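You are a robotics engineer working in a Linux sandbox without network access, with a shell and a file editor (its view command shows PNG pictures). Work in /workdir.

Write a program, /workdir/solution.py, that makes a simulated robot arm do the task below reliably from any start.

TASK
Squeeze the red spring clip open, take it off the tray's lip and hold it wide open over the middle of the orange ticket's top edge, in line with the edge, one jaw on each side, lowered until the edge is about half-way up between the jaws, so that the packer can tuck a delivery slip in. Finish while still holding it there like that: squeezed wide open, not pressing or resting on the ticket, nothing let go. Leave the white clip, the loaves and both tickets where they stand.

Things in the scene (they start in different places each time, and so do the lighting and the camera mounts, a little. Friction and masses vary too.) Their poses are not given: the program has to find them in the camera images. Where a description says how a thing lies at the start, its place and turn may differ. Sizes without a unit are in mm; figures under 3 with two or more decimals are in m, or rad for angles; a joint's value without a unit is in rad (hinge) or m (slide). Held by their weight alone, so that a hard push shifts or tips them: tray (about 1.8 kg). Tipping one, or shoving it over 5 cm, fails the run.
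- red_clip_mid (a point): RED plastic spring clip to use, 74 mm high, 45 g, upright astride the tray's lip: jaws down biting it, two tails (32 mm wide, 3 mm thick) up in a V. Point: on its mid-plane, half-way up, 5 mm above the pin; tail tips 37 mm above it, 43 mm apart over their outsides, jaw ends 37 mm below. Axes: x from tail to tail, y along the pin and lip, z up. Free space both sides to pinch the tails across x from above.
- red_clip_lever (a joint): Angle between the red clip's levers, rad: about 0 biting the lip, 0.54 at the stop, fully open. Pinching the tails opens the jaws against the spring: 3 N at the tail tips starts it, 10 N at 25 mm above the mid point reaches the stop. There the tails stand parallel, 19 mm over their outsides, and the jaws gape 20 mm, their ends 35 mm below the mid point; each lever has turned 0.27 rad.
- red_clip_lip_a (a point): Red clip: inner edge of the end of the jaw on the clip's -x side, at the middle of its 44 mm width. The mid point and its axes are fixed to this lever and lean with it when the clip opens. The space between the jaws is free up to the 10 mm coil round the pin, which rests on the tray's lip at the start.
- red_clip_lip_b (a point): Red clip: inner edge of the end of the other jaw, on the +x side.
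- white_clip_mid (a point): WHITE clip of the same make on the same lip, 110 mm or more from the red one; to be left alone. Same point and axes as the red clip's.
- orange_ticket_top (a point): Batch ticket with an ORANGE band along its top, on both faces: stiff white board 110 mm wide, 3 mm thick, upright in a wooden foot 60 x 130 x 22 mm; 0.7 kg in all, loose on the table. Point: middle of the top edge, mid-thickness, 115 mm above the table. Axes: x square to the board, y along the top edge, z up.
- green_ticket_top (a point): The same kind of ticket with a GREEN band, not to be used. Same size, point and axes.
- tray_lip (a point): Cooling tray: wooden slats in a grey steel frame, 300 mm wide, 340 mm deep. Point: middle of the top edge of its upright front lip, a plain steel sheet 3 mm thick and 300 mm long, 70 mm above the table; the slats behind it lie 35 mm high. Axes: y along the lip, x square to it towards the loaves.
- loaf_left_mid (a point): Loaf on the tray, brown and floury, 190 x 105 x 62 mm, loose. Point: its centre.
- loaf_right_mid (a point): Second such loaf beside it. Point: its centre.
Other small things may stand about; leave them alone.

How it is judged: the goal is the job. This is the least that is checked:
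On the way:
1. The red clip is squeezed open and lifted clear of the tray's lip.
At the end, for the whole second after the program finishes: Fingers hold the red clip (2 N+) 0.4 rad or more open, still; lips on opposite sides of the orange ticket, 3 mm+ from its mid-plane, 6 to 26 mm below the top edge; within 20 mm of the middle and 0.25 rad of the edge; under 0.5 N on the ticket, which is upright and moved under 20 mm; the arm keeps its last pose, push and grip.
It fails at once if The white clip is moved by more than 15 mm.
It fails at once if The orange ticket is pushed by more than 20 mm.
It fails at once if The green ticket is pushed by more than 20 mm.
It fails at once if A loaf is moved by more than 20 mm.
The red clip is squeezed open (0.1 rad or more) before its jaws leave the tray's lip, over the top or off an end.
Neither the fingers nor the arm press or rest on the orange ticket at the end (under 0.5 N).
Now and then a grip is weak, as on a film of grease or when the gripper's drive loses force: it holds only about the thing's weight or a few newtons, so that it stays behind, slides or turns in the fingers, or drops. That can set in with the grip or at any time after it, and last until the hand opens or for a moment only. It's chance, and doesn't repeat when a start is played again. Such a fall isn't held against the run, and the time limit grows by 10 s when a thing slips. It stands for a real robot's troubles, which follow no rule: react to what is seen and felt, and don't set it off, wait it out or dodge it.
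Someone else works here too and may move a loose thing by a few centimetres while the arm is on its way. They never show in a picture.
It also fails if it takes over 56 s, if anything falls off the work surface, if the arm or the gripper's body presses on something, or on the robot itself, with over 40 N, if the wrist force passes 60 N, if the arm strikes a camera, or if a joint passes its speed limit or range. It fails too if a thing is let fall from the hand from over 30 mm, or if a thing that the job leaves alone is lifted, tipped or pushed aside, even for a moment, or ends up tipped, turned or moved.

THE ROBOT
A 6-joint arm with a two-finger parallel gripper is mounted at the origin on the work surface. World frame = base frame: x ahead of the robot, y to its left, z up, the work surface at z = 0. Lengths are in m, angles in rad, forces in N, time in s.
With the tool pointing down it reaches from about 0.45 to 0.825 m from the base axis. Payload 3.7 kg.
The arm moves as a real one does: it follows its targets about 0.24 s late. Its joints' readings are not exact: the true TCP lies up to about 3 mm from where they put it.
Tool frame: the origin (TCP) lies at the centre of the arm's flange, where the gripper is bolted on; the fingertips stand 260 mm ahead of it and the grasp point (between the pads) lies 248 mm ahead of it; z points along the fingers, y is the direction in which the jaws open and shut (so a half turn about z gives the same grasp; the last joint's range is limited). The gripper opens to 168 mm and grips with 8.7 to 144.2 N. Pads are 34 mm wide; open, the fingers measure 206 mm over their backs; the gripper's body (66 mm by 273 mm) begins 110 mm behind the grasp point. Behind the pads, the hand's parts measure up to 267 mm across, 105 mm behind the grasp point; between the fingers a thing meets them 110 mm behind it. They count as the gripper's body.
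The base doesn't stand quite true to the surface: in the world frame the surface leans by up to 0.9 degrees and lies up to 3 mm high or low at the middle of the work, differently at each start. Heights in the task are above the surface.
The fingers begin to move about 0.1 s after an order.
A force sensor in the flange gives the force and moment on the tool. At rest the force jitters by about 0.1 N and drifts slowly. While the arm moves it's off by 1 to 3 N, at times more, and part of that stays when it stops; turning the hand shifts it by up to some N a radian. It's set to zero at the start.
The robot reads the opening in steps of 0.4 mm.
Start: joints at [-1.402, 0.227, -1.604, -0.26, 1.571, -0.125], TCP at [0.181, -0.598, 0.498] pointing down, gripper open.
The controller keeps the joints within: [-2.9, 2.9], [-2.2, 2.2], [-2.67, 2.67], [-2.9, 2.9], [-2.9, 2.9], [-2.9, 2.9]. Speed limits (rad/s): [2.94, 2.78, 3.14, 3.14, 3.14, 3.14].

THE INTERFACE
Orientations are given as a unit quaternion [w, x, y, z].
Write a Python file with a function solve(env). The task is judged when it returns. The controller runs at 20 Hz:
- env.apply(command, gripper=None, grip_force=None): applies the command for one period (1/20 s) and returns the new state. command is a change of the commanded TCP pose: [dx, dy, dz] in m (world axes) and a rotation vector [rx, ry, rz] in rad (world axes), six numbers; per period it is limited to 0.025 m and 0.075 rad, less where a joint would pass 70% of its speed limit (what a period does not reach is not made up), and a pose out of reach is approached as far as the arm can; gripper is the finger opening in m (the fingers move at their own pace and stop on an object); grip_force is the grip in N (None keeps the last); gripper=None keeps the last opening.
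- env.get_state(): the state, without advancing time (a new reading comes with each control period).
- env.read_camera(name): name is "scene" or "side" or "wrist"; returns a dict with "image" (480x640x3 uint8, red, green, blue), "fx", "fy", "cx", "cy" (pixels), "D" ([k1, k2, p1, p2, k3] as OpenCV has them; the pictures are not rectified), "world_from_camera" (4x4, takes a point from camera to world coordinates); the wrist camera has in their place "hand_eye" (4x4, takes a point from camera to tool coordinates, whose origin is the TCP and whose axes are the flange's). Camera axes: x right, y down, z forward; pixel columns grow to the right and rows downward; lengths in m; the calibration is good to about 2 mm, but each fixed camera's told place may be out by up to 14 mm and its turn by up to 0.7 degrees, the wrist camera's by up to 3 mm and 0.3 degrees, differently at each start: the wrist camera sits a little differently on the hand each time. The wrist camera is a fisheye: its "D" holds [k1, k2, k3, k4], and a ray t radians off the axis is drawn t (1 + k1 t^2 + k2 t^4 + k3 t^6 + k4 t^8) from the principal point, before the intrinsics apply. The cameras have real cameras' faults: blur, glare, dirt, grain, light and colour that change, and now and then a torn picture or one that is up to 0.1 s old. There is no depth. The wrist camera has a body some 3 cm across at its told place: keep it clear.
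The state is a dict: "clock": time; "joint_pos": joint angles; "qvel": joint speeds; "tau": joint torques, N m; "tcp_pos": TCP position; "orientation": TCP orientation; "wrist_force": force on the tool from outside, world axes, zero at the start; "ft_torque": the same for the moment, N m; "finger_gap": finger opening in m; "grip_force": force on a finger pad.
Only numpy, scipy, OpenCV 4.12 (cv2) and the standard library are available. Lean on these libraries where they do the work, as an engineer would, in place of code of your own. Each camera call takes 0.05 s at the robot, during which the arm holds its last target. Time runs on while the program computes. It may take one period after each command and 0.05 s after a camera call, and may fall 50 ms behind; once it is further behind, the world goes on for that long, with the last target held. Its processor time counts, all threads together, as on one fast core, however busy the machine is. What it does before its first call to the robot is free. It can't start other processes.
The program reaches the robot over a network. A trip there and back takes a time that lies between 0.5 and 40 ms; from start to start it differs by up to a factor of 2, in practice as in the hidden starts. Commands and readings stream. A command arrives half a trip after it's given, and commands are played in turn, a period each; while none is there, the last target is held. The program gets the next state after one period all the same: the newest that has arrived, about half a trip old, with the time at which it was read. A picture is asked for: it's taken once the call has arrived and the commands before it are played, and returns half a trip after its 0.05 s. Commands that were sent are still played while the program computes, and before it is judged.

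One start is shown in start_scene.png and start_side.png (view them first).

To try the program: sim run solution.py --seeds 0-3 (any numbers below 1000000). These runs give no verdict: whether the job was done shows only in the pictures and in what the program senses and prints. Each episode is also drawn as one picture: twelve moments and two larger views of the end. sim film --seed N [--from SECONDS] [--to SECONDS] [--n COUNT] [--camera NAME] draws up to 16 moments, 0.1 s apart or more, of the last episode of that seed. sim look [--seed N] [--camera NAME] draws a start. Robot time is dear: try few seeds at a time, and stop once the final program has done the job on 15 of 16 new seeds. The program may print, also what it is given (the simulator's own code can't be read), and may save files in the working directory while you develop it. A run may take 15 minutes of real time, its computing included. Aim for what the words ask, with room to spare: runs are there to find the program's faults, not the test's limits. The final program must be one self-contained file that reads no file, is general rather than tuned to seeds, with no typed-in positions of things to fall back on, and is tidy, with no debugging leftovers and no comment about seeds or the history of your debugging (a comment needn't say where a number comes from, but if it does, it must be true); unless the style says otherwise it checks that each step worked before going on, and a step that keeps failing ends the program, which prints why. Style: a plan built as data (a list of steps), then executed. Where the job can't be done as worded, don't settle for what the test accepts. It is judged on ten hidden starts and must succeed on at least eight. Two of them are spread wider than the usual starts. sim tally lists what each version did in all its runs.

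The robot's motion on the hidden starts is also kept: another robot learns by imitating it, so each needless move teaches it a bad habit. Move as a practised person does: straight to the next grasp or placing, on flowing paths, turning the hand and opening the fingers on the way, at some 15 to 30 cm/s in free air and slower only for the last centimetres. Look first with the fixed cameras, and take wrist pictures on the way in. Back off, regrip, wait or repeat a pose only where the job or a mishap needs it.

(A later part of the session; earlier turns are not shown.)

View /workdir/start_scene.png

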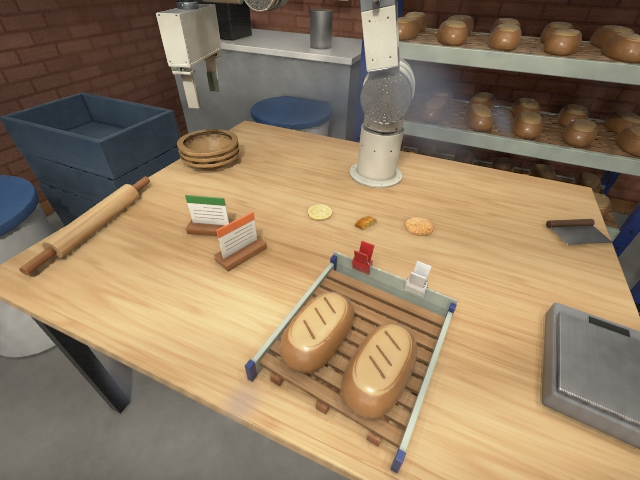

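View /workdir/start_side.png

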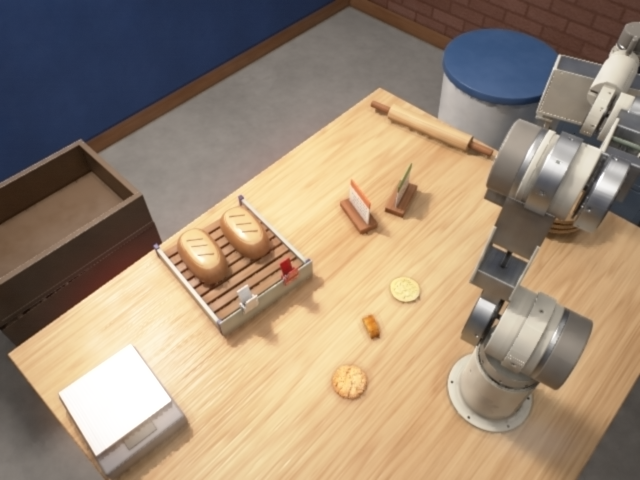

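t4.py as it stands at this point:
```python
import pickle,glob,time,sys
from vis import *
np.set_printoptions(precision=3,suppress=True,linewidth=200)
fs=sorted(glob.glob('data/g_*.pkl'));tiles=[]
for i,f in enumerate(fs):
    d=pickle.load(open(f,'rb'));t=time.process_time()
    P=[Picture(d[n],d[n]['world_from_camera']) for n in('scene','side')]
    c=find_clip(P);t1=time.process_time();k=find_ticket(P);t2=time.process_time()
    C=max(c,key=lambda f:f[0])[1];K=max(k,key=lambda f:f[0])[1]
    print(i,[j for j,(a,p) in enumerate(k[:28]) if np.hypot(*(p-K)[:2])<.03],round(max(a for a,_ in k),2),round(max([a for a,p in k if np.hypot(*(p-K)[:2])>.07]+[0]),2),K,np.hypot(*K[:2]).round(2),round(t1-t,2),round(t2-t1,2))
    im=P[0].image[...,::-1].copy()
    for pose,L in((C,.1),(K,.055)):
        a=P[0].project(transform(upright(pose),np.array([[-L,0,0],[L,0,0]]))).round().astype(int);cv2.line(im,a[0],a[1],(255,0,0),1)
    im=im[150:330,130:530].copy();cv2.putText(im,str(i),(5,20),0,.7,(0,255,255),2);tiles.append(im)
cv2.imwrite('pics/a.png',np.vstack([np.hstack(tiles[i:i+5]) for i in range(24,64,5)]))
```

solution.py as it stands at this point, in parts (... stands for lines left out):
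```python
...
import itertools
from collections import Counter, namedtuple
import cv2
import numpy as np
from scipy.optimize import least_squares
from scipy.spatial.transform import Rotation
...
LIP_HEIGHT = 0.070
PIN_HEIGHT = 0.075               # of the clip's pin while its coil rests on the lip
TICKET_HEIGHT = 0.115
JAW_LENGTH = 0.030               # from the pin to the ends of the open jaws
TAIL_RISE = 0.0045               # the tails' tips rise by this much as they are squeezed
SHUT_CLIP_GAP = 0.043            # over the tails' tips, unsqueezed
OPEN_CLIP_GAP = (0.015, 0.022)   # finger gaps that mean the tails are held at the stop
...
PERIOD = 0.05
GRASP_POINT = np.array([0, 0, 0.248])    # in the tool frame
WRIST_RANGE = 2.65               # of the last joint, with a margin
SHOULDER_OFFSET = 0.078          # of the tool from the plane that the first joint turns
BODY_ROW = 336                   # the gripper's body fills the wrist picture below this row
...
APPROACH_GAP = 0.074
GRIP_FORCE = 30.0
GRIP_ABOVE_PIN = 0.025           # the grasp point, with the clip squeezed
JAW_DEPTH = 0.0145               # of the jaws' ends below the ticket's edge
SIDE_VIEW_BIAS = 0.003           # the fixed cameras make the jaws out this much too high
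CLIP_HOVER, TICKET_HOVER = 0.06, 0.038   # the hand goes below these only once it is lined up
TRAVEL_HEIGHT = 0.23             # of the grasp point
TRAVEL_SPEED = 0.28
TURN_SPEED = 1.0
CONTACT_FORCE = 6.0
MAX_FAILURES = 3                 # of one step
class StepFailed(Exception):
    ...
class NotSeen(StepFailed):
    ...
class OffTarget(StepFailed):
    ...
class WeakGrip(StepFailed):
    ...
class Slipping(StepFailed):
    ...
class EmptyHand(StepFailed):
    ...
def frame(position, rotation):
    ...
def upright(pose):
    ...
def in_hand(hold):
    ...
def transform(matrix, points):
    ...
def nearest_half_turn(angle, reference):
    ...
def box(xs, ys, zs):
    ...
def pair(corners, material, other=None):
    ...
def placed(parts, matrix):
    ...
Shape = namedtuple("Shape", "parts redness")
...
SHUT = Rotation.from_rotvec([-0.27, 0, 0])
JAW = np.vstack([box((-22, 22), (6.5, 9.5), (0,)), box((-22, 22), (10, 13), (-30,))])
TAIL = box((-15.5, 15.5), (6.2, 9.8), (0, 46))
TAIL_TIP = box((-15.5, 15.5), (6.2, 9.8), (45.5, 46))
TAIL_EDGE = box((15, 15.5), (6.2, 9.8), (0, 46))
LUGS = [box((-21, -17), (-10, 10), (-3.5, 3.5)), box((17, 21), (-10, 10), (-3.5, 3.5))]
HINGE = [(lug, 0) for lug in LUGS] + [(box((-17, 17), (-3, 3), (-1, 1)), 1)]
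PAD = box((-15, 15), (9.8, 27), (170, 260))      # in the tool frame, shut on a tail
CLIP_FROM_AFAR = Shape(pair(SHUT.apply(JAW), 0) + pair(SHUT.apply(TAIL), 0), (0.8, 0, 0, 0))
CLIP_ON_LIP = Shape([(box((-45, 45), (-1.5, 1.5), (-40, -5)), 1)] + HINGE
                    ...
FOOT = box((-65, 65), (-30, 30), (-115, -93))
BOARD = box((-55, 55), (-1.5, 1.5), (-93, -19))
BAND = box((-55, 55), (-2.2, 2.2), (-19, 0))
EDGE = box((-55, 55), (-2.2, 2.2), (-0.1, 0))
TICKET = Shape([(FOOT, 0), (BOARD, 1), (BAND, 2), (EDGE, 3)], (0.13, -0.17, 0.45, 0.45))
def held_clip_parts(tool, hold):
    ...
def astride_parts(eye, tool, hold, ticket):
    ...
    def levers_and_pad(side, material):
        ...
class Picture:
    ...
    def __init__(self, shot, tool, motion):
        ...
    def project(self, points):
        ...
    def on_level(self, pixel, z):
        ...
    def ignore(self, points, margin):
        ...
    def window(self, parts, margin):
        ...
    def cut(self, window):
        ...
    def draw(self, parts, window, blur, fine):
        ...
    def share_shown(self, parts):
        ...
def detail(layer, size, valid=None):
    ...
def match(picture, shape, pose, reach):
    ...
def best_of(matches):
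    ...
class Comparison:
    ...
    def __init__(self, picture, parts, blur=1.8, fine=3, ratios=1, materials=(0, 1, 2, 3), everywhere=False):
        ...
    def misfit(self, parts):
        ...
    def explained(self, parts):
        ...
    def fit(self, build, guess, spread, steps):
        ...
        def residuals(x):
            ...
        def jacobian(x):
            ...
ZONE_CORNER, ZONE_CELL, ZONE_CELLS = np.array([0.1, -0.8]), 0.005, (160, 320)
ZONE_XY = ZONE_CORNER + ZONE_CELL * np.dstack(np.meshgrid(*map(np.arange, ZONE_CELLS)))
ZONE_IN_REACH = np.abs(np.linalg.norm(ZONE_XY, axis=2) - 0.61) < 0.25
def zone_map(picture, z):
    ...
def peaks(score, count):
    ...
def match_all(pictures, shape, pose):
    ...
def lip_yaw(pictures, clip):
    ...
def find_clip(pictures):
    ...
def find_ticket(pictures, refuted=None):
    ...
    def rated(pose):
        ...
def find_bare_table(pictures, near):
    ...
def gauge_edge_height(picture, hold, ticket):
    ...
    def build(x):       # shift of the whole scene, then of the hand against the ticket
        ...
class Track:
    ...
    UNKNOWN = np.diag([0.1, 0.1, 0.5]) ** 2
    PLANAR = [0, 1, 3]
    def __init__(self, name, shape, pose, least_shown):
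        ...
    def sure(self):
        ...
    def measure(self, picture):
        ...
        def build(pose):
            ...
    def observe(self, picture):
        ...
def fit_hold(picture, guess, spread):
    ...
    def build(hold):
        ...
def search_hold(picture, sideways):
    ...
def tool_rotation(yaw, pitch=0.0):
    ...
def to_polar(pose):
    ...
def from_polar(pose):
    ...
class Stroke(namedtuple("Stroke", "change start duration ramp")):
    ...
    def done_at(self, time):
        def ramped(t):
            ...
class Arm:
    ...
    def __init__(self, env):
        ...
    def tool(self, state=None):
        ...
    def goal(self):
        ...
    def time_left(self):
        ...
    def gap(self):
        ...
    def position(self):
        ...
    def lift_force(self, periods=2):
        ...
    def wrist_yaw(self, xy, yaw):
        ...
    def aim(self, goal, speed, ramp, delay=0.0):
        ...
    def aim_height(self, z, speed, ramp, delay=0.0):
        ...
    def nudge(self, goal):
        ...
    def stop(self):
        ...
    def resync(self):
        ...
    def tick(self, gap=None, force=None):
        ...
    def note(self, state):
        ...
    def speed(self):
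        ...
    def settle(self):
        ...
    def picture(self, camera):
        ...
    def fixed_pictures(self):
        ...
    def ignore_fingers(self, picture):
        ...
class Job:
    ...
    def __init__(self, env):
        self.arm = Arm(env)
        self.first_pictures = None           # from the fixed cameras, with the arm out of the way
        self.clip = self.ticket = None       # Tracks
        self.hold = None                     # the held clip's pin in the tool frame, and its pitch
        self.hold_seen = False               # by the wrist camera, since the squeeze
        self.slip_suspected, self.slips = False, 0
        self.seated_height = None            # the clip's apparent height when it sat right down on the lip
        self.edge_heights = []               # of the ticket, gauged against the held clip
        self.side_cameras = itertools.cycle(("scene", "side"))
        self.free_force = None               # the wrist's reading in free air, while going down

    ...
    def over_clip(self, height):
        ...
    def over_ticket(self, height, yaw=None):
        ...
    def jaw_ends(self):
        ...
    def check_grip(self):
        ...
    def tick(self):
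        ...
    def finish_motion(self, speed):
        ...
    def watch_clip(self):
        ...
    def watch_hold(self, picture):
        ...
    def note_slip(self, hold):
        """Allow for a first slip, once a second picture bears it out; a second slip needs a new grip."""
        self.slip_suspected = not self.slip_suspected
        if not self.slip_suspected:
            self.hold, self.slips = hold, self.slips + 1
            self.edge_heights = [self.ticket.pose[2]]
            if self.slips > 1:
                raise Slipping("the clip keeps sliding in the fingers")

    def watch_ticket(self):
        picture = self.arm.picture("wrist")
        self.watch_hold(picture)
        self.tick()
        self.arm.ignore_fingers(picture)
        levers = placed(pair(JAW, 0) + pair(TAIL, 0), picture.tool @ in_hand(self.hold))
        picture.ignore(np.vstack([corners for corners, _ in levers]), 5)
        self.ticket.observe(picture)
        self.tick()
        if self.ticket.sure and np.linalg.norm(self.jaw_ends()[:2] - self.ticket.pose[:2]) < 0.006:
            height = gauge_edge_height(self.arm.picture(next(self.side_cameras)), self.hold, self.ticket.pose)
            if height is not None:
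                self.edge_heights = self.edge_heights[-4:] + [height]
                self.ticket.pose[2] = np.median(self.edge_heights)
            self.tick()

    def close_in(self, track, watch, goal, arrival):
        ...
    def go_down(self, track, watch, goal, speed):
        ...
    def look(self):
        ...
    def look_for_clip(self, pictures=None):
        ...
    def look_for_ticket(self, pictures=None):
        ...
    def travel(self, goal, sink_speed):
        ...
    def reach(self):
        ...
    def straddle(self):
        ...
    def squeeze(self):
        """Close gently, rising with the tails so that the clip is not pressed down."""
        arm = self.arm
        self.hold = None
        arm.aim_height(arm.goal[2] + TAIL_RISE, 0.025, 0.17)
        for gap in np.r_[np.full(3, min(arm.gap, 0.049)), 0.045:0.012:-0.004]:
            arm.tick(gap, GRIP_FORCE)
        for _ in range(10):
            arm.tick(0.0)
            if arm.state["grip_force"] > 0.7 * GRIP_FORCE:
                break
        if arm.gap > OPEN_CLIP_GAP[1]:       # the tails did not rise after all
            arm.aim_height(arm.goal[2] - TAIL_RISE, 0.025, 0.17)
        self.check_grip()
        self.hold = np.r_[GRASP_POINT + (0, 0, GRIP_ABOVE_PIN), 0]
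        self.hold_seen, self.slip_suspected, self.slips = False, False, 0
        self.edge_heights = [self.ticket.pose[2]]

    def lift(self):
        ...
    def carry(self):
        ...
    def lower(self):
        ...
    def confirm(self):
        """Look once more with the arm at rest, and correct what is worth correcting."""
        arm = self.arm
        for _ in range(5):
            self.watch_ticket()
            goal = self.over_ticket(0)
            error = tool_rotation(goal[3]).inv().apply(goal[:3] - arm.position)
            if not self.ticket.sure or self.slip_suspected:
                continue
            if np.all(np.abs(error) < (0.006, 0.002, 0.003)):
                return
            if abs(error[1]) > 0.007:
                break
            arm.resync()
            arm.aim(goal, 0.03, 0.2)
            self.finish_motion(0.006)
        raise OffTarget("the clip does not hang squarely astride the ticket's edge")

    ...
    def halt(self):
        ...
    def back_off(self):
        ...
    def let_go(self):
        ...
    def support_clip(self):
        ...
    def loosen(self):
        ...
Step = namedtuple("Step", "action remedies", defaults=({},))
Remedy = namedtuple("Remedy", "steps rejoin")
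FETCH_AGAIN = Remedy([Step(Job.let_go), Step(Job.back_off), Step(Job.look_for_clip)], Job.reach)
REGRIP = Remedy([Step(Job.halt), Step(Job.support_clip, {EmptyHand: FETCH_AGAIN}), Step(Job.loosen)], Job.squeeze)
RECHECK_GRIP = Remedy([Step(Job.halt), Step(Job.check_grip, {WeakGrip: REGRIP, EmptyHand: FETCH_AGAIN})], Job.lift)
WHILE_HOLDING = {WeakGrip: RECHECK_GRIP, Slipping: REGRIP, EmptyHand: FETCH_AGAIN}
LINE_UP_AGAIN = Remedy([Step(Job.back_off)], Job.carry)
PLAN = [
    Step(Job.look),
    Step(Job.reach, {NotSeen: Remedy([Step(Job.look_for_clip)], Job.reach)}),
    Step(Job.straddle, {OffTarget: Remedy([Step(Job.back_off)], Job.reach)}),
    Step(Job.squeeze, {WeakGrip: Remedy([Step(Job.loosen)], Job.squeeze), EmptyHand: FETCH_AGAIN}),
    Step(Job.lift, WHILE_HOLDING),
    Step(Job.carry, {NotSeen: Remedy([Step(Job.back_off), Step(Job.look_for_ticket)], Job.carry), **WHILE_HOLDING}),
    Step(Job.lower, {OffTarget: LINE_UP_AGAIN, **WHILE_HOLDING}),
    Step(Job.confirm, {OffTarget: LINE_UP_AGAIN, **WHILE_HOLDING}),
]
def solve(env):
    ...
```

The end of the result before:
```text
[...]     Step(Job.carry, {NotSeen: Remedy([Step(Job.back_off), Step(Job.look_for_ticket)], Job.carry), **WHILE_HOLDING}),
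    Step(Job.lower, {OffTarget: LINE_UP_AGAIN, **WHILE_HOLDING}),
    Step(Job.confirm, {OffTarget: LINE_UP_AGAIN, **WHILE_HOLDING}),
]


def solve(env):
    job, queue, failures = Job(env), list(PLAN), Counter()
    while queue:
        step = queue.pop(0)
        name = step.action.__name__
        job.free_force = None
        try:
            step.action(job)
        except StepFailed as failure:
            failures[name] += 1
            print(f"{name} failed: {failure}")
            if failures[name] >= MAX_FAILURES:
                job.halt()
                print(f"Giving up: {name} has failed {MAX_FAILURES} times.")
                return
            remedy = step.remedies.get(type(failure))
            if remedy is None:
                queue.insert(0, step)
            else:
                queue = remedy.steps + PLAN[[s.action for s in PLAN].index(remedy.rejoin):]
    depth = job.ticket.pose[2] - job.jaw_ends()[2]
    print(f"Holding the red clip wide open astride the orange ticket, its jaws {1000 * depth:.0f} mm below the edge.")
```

```bash
cd /workdir; sim run solution.py --seeds 1000-1007
```

```text
seed 1000: ran (11.7 s, 0.6 s of it while the program computed)
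  peaks (forces smoothed over 0.04 s; joint_speed as a share of its limit): {'wrist_N': 7.46, 'joint_speed': 0.25}
  printed:
    Holding the red clip wide open astride the orange ticket, its jaws 13 mm below the edge.
seed 1001: ran (12.76 s, 0.53 s of it while the program computed)
  peaks (forces smoothed over 0.04 s; joint_speed as a share of its limit): {'wrist_N': 5.95, 'joint_speed': 0.24}
  printed:
    Holding the red clip wide open astride the orange ticket, its jaws 13 mm below the edge.
seed 1002: ran (14.81 s, 0.56 s of it while the program computed)
  peaks (forces smoothed over 0.04 s; joint_speed as a share of its limit): {'wrist_N': 8.7, 'joint_speed': 0.18}
  printed:
    Holding the red clip wide open astride the orange ticket, its jaws 14 mm below the edge.
seed 1003: ran (14.43 s, 0.41 s of it while the program computed)
  peaks (forces smoothed over 0.04 s; joint_speed as a share of its limit): {'wrist_N': 8.39, 'joint_speed': 0.3}
  printed:
    Holding the red clip wide open astride the orange ticket, its jaws 13 mm below the edge.
seed 1004: ran (13.21 s, 0.47 s of it while the program computed)
  peaks (forces smoothed over 0.04 s; joint_speed as a share of its limit): {'wrist_N': 8.91, 'joint_speed': 0.39}
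  printed:
    Holding the red clip wide open astride the orange ticket, its jaws 13 mm below the edge.
seed 1005: ran (11.9 s, 0.57 s of it while the program computed)
  peaks (forces smoothed over 0.04 s; joint_speed as a share of its limit): {'wrist_N': 9.52, 'joint_speed': 0.33}
  printed:
    Holding the red clip wide open astride the orange ticket, its jaws 12 mm below the edge.
seed 1006: ran (13.64 s, 0.62 s of it while the program computed)
  peaks (forces smoothed over 0.04 s; joint_speed as a share of its limit): {'wrist_N': 8.64, 'joint_speed': 0.28}
  printed:
    Holding the red clip wide open astride the orange ticket, its jaws 14 mm below the edge.
seed 1007: ran (13.98 s, 0.61 s of it while the program computed)
  peaks (forces smoothed over 0.04 s; joint_speed as a share of its limit): {'wrist_N': 8.23, 'joint_speed': 0.19}
  printed:
    Holding the red clip wide open astride the orange ticket, its jaws 12 mm below the edge.
seed 1000 drawn, picture: /workdir/pics/film_113_1000.png
seed 1001 drawn, picture: /workdir/pics/film_113_1001.png
seed 1002 drawn, picture: /workdir/pics/film_113_1002.png
seed 1003 drawn, picture: /workdir/pics/film_113_1003.png
seed 1004 drawn, picture: /workdir/pics/film_113_1004.png
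seed 1005 drawn, picture: /workdir/pics/film_113_1005.png
seed 1006 drawn, picture: /workdir/pics/film_113_1006.png
seed 1007 drawn, picture: /workdir/pics/film_113_1007.png
8 run
```

```bash
cd /workdir; sim run solution.py --seeds 1008-1015 | grep -v drawn; sim tally | tail -3; python3 - <<'E'
import cv2,glob,numpy as np
t=[]
for s in range(1000,1016):
    im=cv2.imread(glob.glob(f'pics/film_*_{s}.png')[-1]);w=im[675+110:675+350,170:350];w=cv2.resize(w,(240,320),interpolation=cv2.INTER_CUBIC)
    c=cv2.resize(im[675+40:675+300,800:1060],(240,240),interpolation=cv2.INTER_CUBIC)
    k=np.vstack([w,c]);cv2.putText(k,str(s),(4,18),0,.6,(0,255,255),2);t.append(k)
cv2.imwrite('pics/a.png',np.vstack([np.hstack(t[:8]),np.hstack(t[8:])]))
E
```

View /workdir/pics/a.png

```text
seed 1008: ran (13.66 s, 0.61 s of it while the program computed)
  peaks (forces smoothed over 0.04 s; joint_speed as a share of its limit): {'wrist_N': 5.91, 'joint_speed': 0.18}
  printed:
    Holding the red clip wide open astride the orange ticket, its jaws 14 mm below the edge.
seed 1009: ran (13.27 s, 0.51 s of it while the program computed)
  peaks (forces smoothed over 0.04 s; joint_speed as a share of its limit): {'wrist_N': 6.99, 'joint_speed': 0.18}
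  printed:
    Holding the red clip wide open astride the orange ticket, its jaws 14 mm below the edge.
seed 1010: ran (12.47 s, 0.58 s of it while the program computed)
  peaks (forces smoothed over 0.04 s; joint_speed as a share of its limit): {'wrist_N': 7.19, 'joint_speed': 0.22}
  printed:
    Holding the red clip wide open astride the orange ticket, its jaws 14 mm below the edge.
seed 1011: ran (15.5 s, 0.6 s of it while the program computed)
  peaks (forces smoothed over 0.04 s; joint_speed as a share of its limit): {'wrist_N': 7.54, 'joint_speed': 0.17}
  printed:
    Holding the red clip wide open astride the orange ticket, its jaws 13 mm below the edge.
seed 1012: ran (20.75 s, 0.9 s of it while the program computed)
  peaks (forces smoothed over 0.04 s; joint_speed as a share of its limit): {'wrist_N': 5.14, 'joint_speed': 0.45}
  printed:
    confirm failed: the clip does not hang squarely astride the ticket's edge
    Holding the red clip wide open astride the orange ticket, its jaws 14 mm below the edge.
seed 1013: ran (12.72 s, 0.63 s of it while the program computed)
  peaks (forces smoothed over 0.04 s; joint_speed as a share of its limit): {'wrist_N': 7.1, 'joint_speed': 0.23}
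  printed:
    Holding the red clip wide open astride the orange ticket, its jaws 14 mm below the edge.
seed 1014: ran (11.91 s, 0.49 s of it while the program computed)
  peaks (forces smoothed over 0.04 s; joint_speed as a share of its limit): {'wrist_N': 8.74, 'joint_speed': 0.32}
  printed:
    Holding the red clip wide open astride the orange ticket, its jaws 14 mm below the edge.
seed 1015: ran (14.53 s, 0.6 s of it while the program computed)
  peaks (forces smoothed over 0.04 s; joint_speed as a share of its limit): {'wrist_N': 5.77, 'joint_speed': 0.23}
  printed:
    Holding the red clip wide open astride the orange ticket, its jaws 14 mm below the edge.
8 run
version 12, f_behind.py: 1 runs, on seeds 29; peak wrist force 12 N, highest fall 0 mm, largest shift of a thing to be left alone 1 mm
version 13, f_moved.py: 4 runs, on seeds 33-36; peak wrist force 17 N, highest fall 0 mm, largest shift of a thing to be left alone 1 mm
version 14, solution.py as it stands: 16 runs, on seeds 1000-1015; peak wrist force 10 N, highest fall 0 mm, largest shift of a thing to be left alone 0 mm
```

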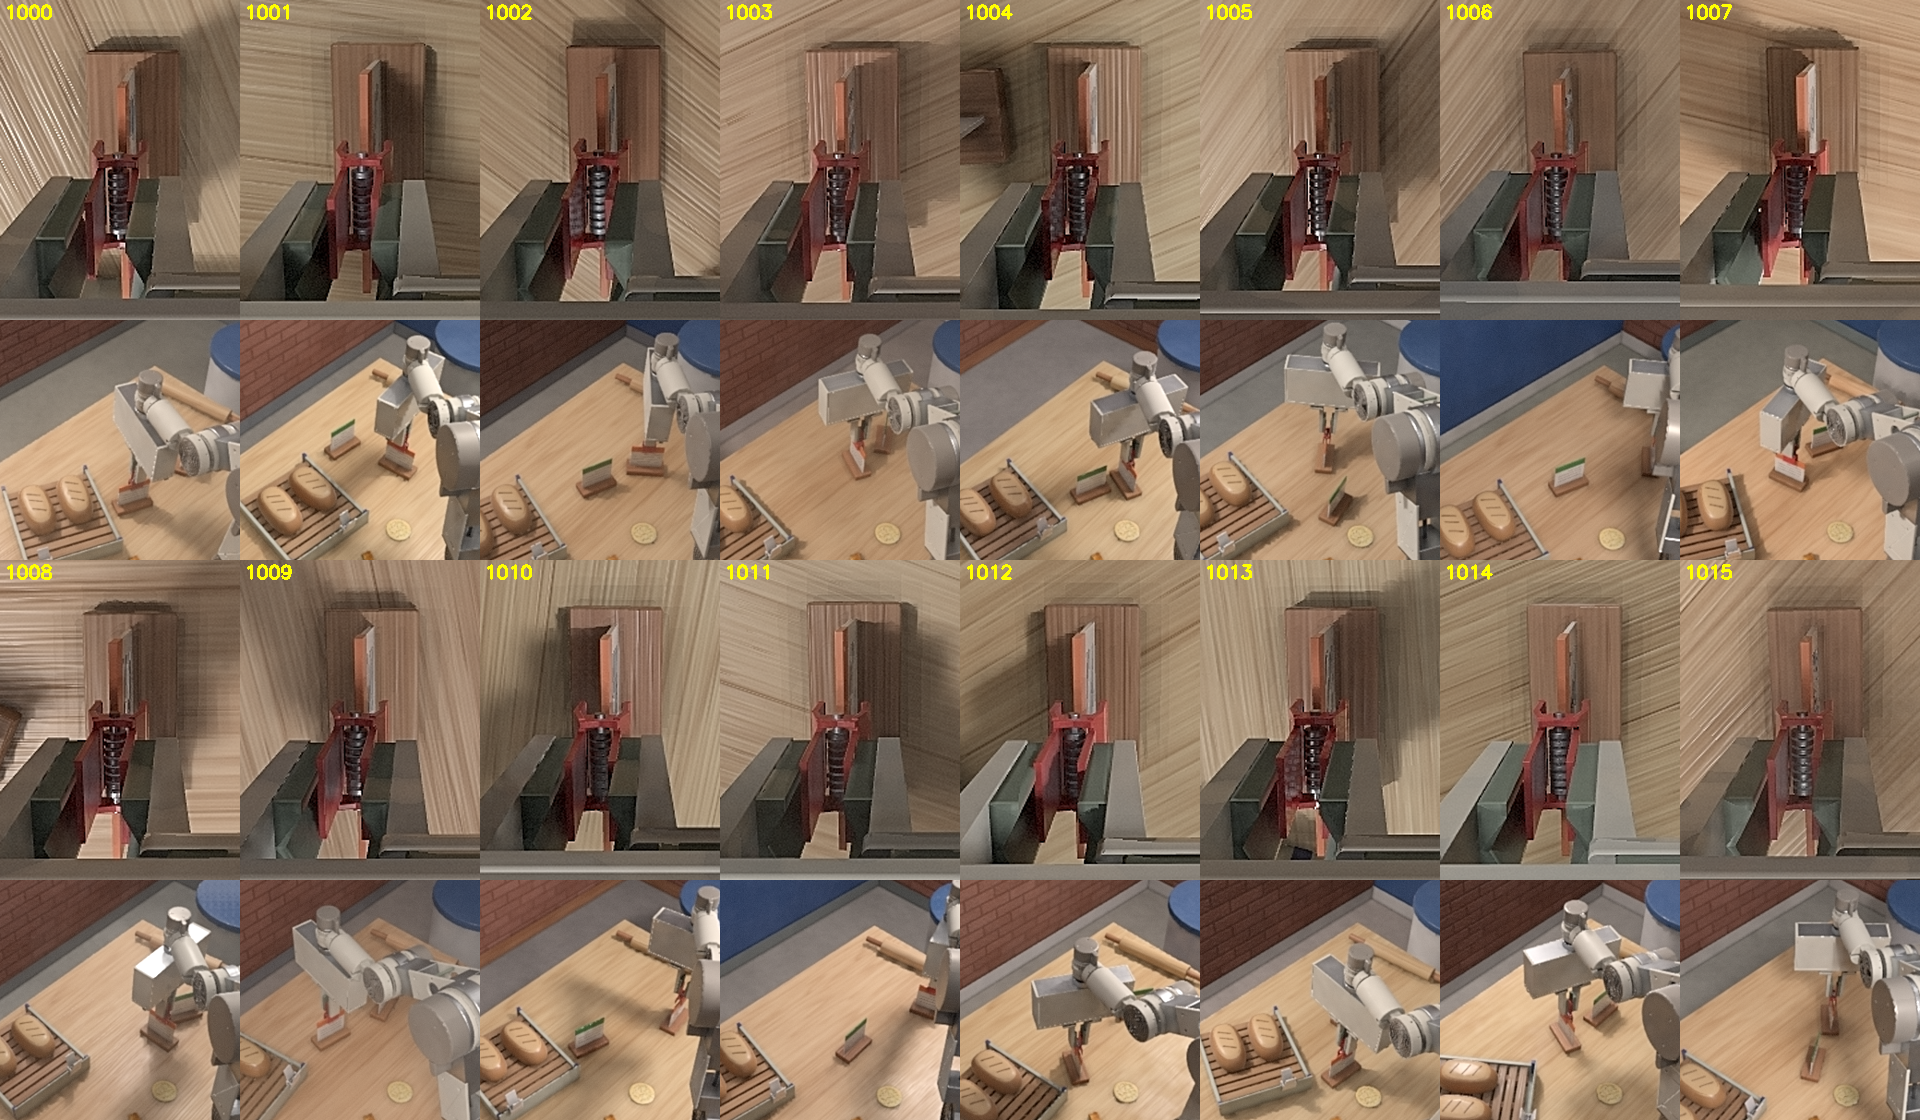

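```bash
cd /workdir; sed -i 's/^PROBE=True/PROBE=False/' dev.py; for s in 1012 1011; do sim run dev.py --seeds $s > o_$s.txt; grep STEP o_$s.txt | tr -d '\n' | sed 's/ *STEP//g'; echo; sed -n '/STEP carry/,$p' o_$s.txt | cut -c1-175 | head -60; done
```

```text
 look 0.0 reach 0.42 straddle 4.33 squeeze 5.64 lift 6.34 carry 6.88 lower 8.86 confirm 10.47
    STEP carry 6.88
     T 8.04 e0.96 [ 0.5088 -0.0366  0.115   2.6086] z0.123 was [ 0.4922 -0.0445  0.115   2.618 ] 0 v0.22 79ms [-0.001  -0.0024  0.273   0.    ]
     T 8.26 e0.95 [ 0.5082 -0.0359  0.115   2.6063] z0.120 was [ 0.5088 -0.0366  0.115   2.6085] 1 v0.13 53ms [-0.0009 -0.0023  0.273   0.    ]
     T 8.47 e0.96 [ 0.5054 -0.0347  0.115   2.6087] z0.133 was [ 0.5082 -0.036   0.115   2.606 ] 2 v0.10 38ms [-0.0009 -0.0023  0.273   0.    ]
     T 8.69 e0.96 [ 0.5052 -0.034   0.115   2.6093] z0.132 was [ 0.5061 -0.0345  0.115   2.6023] 3 v0.05 42ms [-0.0009 -0.0023  0.273   0.    ]
     G 117.9 e0.90
    STEP lower 8.86
     T 8.97 e0.95 [ 0.5047 -0.0343  0.1164  2.6145] z0.129 was [ 0.5058 -0.0343  0.1164  2.6061] 4 v0.05 34ms [-0.0009 -0.0023  0.273   0.    ]
     G 111.6 e0.76
     T 9.30 e0.97 [ 0.5049 -0.0343  0.115   2.6091] z0.127 was [ 0.505  -0.0342  0.115   2.6097] 5 v0.03 35ms [-0.0009 -0.0022  0.273   0.    ]
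     G 118.0 e0.92
     T 9.63 e0.96 [ 0.5051 -0.0348  0.1164  2.6113] z0.127 was [ 0.5049 -0.0343  0.1164  2.6094] 6 v0.04 41ms [-0.0009 -0.0022  0.273   0.    ]
     G 112.6 e0.71
     T 9.91 e0.96 [ 0.5046 -0.0347  0.115   2.6155] z0.125 was [ 0.5051 -0.0346  0.115   2.6103] 7 v0.03 45ms [-0.001  -0.0021  0.273   0.    ]
     G 118.5 e0.90
    STEP confirm 10.47
     T 10.58 e0.96 [ 0.5052 -0.0356  0.1179  2.6183] z0.125 was [ 0.5048 -0.0347  0.1179  2.6128] 8 v0.00 34ms [-0.001  -0.0021  0.273   0.    ]
     G 115.0 e0.73
     T 11.50 e0.96 [ 0.504  -0.0346  0.115   2.6182] z0.126 was [ 0.505  -0.0353  0.115   2.6154] 9 v0.00 35ms [-0.0009 -0.0021  0.273   0.    ]
     G 118.5 e0.90
     T 12.47 e0.96 [ 0.5053 -0.0357  0.118   2.6171] z0.125 was [ 0.5044 -0.0349  0.118   2.6167] 10 v0.00 26ms [-0.0009 -0.0021  0.273   0.    ]
     G 112.1 e0.74
    Holding the red clip wide open astride the orange ticket, its jaws 12 mm below the edge.
    T end 12.6333 gap 0.01905
    /workdir/data/r_2662069469.pkl
seed 1012 drawn, picture: /workdir/pics/film_122_1012.png
1 run
 look 0.0 reach 0.41 straddle 5.62 squeeze 6.93 lift 7.63 carry 8.16 lower 12.2 confirm 13.99
    STEP carry 8.16
     T 11.62 e0.93 [ 0.4652 -0.4829  0.115   0.3288] z0.122 was [ 0.4639 -0.4748  0.115   0.384 ] 0 v0.28 64ms [-0.0011 -0.0005  0.273   0.    ]
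     T 11.83 e0.91 [ 0.4664 -0.4828  0.115   0.324 ] z0.117 was [ 0.4653 -0.4828  0.115   0.3289] 1 v0.15 52ms [-0.001  -0.0005  0.273   0.    ]
     T 11.99 e0.88 [ 0.4668 -0.4829  0.115   0.3241] z0.120 was [ 0.466  -0.4828  0.115   0.326 ] 2 v0.13 30ms [-0.0008 -0.0005  0.273   0.    ]
     T 12.15 e0.89 [ 0.4665 -0.4829  0.115   0.3383] z0.119 was [ 0.4665 -0.4828  0.115   0.3251] 3 v0.12 28ms [-0.0008 -0.0005  0.273   0.    ]
    STEP lower 12.2
     T 12.37 e0.89 [ 0.4687 -0.4822  0.115   0.3475] z0.128 was [ 0.4663 -0.4831  0.115   0.331 ] 4 v0.08 27ms [-0.0008 -0.0005  0.273   0.    ]
     G 113.6 e0.78
     T 12.68 e0.90 [ 0.4703 -0.4822  0.1143  0.3266] z0.127 was [ 0.4681 -0.4824  0.1143  0.3398] 5 v0.05 27ms [-0.0009 -0.0004  0.273   0.    ]
     G None e0.62
     T 13.00 e0.90 [ 0.4701 -0.4819  0.1143  0.3369] z0.126 was [ 0.4696 -0.4821  0.1143  0.3342] 6 v0.04 33ms [-0.0009 -0.0004  0.273   0.    ]
     G 113.2 e0.84
     T 13.32 e0.90 [ 0.47   -0.4819  0.1136  0.3388] z0.125 was [ 0.4699 -0.482   0.1136  0.3355] 7 v0.04 30ms [-0.0009 -0.0004  0.273   0.    ]
     G None e0.66
    STEP confirm 13.99
     T 14.15 e0.91 [ 0.4695 -0.4816  0.1136  0.352 ] z0.122 was [ 0.4699 -0.4819  0.1136  0.3371] 8 v0.00 31ms [-0.0008 -0.0004  0.273   0.    ]
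     G 113.7 e0.84
    Holding the red clip wide open astride the orange ticket, its jaws 13 mm below the edge.
    T end 14.3083 gap 0.018668999999999998
    /workdir/data/r_2680516064.pkl
seed 1011 drawn, picture: /workdir/pics/film_123_1011.png
1 run
```

```bash
cd /workdir; python3 - <<'E'
s=open('solution.py').read()
def rep(a,b,n=1):
    global s
    assert s.count(a)==n,(s.count(a),a);s=s.replace(a,b)
rep('''            height = gauge_edge_height(self.arm.picture(next(self.side_cameras)), self.hold, self.ticket.pose)
            if height is not None:
                self.edge_heights = self.edge_heights[-4:] + [height]
                self.ticket.pose[2] = np.median(self.edge_heights)
            self.tick()
''','''            self.gauge_depth(next(self.side_cameras))
            self.tick()

    def gauge_depth(self, camera):
        """Each camera errs in its own way: take the median of its last readings, then average the cameras."""
        height = gauge_edge_height(self.arm.picture(camera), self.hold, self.ticket.pose)
        if height is not None:
            self.edge_heights.setdefault(camera, [self.ticket.pose[2]]).append(height)
            self.ticket.pose[2] = np.mean([np.median(heights[-3:]) for heights in self.edge_heights.values()])
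''')
rep("self.edge_heights = [self.ticket.pose[2]]","self.edge_heights = {}",2)
rep("self.edge_heights = []               # of the ticket, gauged against the held clip","self.edge_heights = {}               # of the ticket, gauged against the held clip, by camera")
rep("(0.006, 0.002, 0.003)","(0.006, 0.0025, 0.004)")
open('solution.py','w').write(s)
E
sed -i 's/^PROBE=False/PROBE=True/' dev.py; (sim run dev.py --seeds 1012; sim run dev.py --seeds 37-39) > o5.txt; grep -E "^seed.*ran|PROBE|failed|Hold|STEP confirm|T end|Error" o5.txt
```

```text
seed 1012: ran (17.38 s, 0.53 s of it while the program computed)
    STEP confirm 10.35
    Holding the red clip wide open astride the orange ticket, its jaws 13 mm below the edge.
    T end 10.625 gap 0.01905
    PROBE depth 17.2  side clearance 8.0 8.9
seed 37: ran (17.77 s, 0.58 s of it while the program computed)
    STEP confirm 10.66
    Holding the red clip wide open astride the orange ticket, its jaws 15 mm below the edge.
    T end 10.9667 gap 0.018668999999999998
    PROBE depth 16.3  side clearance 7.1 9.7
seed 38: ran (18.81 s, 0.57 s of it while the program computed)
    STEP confirm 11.91
    Holding the red clip wide open astride the orange ticket, its jaws 14 mm below the edge.
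    T end 12.1583 gap 0.01905
    PROBE depth 15.9  side clearance 8.6 6.5
seed 39: ran (19.22 s, 0.58 s of it while the program computed)
    STEP confirm 11.86
    Holding the red clip wide open astride the orange ticket, its jaws 13 mm below the edge.
    T end 12.1167 gap 0.01905
    PROBE depth 11.7  side clearance 8.1 7.9
```

```bash
cd /workdir; for r in 2000-2007 2008-2015; do sim run solution.py --seeds $r | grep -v -E "drawn|printed:" | sed 's/(forces.*limit)//; s/Holding the red clip wide open astride the orange ticket/OK/' | paste -s | sed 's/\tseed/\nseed/g'; done; sim tally | tail -1; python3 - <<'E'
import cv2,glob,numpy as np
t=[]
for s in range(2000,2016):
    im=cv2.imread(glob.glob(f'pics/film_*_{s}.png')[-1]);w=im[675+110:675+350,170:350];w=cv2.resize(w,(240,320),interpolation=cv2.INTER_CUBIC)
    c=cv2.resize(im[450+50:450+170,930:1130],(240,144),interpolation=cv2.INTER_CUBIC)
    k=np.vstack([w,c]);cv2.putText(k,str(s),(4,18),0,.6,(0,255,255),2);t.append(k)
cv2.imwrite('pics/a.png',np.vstack([np.hstack(t[:8]),np.hstack(t[8:])]))
E
```

View /workdir/pics/a.png

```text
seed 2000: ran (12.14 s, 0.78 s of it while the program computed)	  peaks : {'wrist_N': 7.22, 'joint_speed': 0.29}	    OK, its jaws 14 mm below the edge.
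seed 2001: ran (12.62 s, 0.71 s of it while the program computed)	  peaks : {'wrist_N': 5.82, 'joint_speed': 0.25}	    OK, its jaws 14 mm below the edge.
seed 2002: ran (13.08 s, 0.64 s of it while the program computed)	  peaks : {'wrist_N': 6.75, 'joint_speed': 0.2}	    OK, its jaws 14 mm below the edge.
seed 2003: ran (11.83 s, 0.63 s of it while the program computed)	  peaks : {'wrist_N': 7.39, 'joint_speed': 0.43}	    OK, its jaws 14 mm below the edge.
seed 2004: ran (12.71 s, 0.74 s of it while the program computed)	  peaks : {'wrist_N': 2.8, 'joint_speed': 0.24}	    OK, its jaws 14 mm below the edge.
seed 2005: ran (12.62 s, 0.69 s of it while the program computed)	  peaks : {'wrist_N': 5.48, 'joint_speed': 0.25}	    OK, its jaws 13 mm below the edge.
seed 2006: ran (13.07 s, 0.57 s of it while the program computed)	  peaks : {'wrist_N': 6.5, 'joint_speed': 0.33}	    OK, its jaws 13 mm below the edge.
seed 2007: ran (13.87 s, 0.49 s of it while the program computed)	  peaks : {'wrist_N': 6.0, 'joint_speed': 0.23}	    OK, its jaws 14 mm below the edge.	8 run
seed 2008: ran (14.15 s, 0.49 s of it while the program computed)	  peaks : {'wrist_N': 7.85, 'joint_speed': 0.18}	    OK, its jaws 13 mm below the edge.
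seed 2009: ran (13.3 s, 0.61 s of it while the program computed)	  peaks : {'wrist_N': 8.87, 'joint_speed': 0.22}	    OK, its jaws 14 mm below the edge.
seed 2010: ran (13.32 s, 0.62 s of it while the program computed)	  peaks : {'wrist_N': 7.99, 'joint_speed': 0.2}	    OK, its jaws 14 mm below the edge.
seed 2011: ran (13.05 s, 0.83 s of it while the program computed)	  peaks : {'wrist_N': 8.05, 'joint_speed': 0.35}	    OK, its jaws 15 mm below the edge.
seed 2012: ran (15.47 s, 0.52 s of it while the program computed)	  peaks : {'wrist_N': 8.21, 'joint_speed': 0.26}	    OK, its jaws 14 mm below the edge.
seed 2013: ran (12.53 s, 0.49 s of it while the program computed)	  peaks : {'wrist_N': 10.67, 'joint_speed': 0.23}	    OK, its jaws 14 mm below the edge.
seed 2014: ran (13.79 s, 0.69 s of it while the program computed)	  peaks : {'wrist_N': 8.62, 'joint_speed': 0.2}	    OK, its jaws 13 mm below the edge.
seed 2015: ran (14.09 s, 0.77 s of it while the program computed)	  peaks : {'wrist_N': 4.52, 'joint_speed': 0.19}	    OK, its jaws 13 mm below the edge.	8 run
version 17, solution.py as it stands: 16 runs, on seeds 2000-2015; peak wrist force 11 N, highest fall 0 mm, largest shift of a thing to be left alone 0 mm
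```

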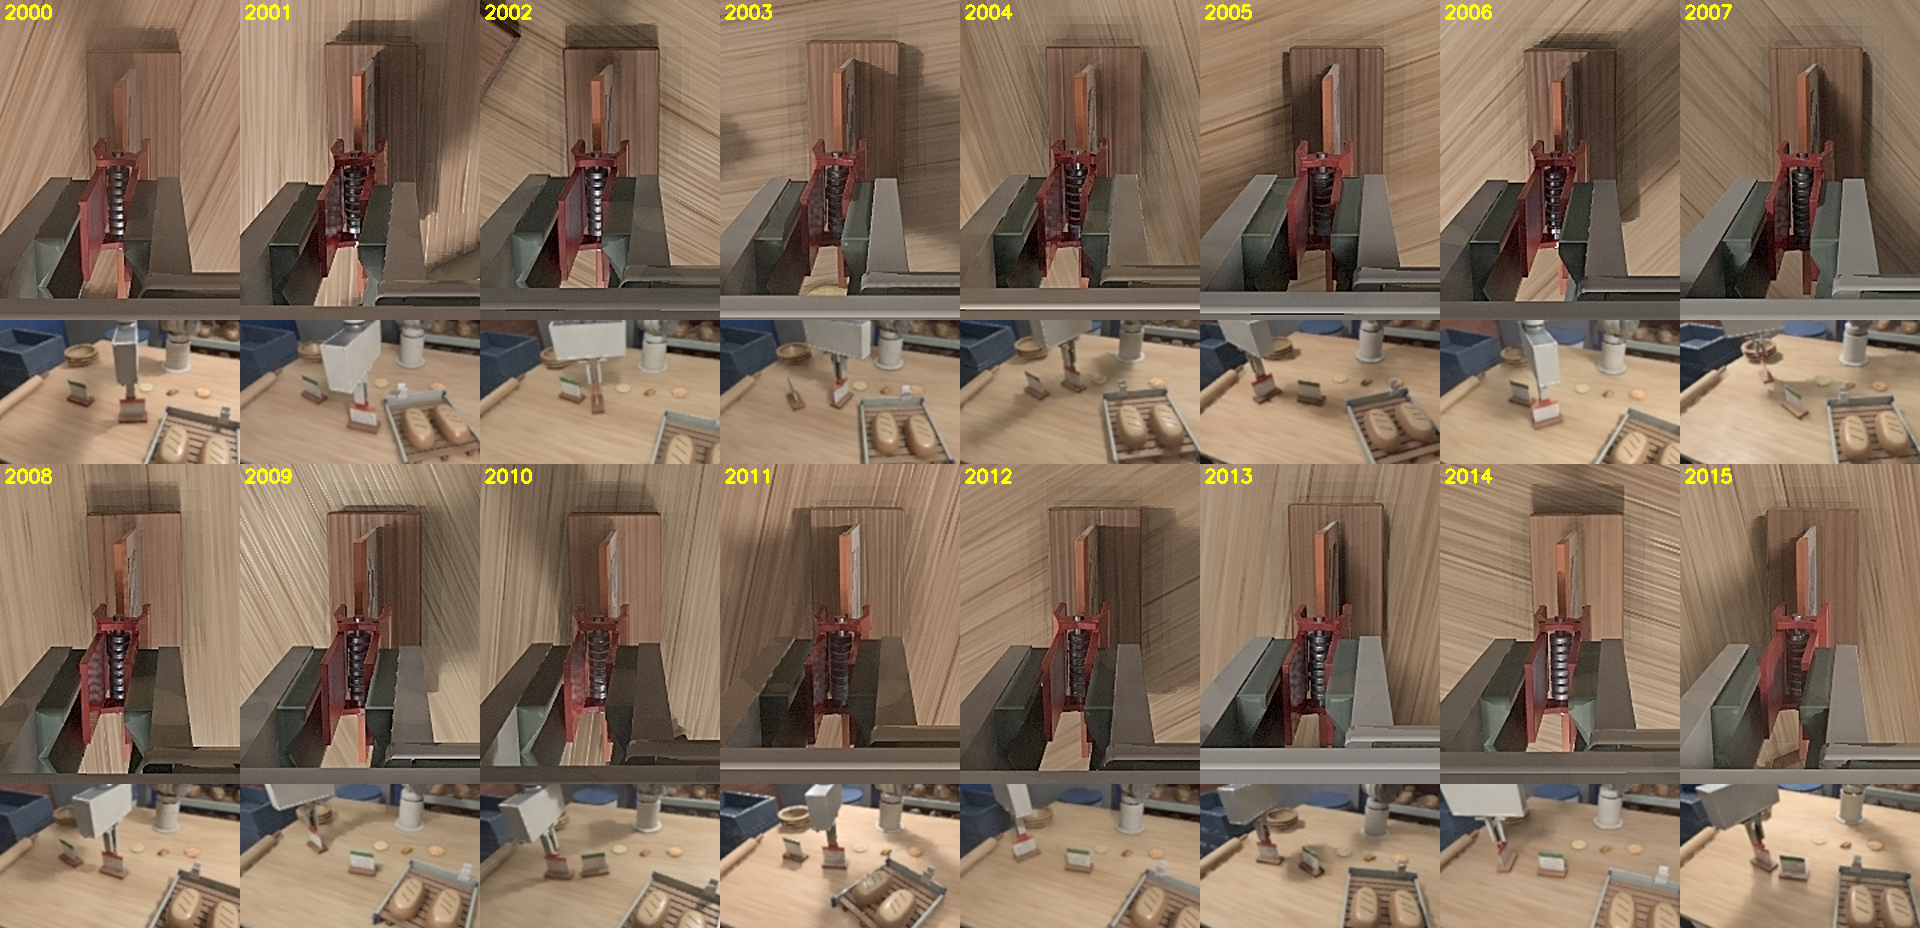

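```bash
cd /workdir; grep -n -i -E "seed|print\(|open\(|pickle|debug|last_" solution.py; mkdir -p dev && mv dev.py ex?.py f_*.py grab.py mk.py mont.py off*.py t?.py v1.py vis.py o*.txt data dev/; rm -rf __pycache__; ls
```

```text
976:            print(f"{name} failed: {failure}")
979:                print(f"Giving up: {name} has failed {MAX_FAILURES} times.")
987:    print(f"Holding the red clip wide open astride the orange ticket, its jaws {1000 * depth:.0f} mm below the edge.")
dev
pics
solution.py
start_scene.png
start_side.png
```

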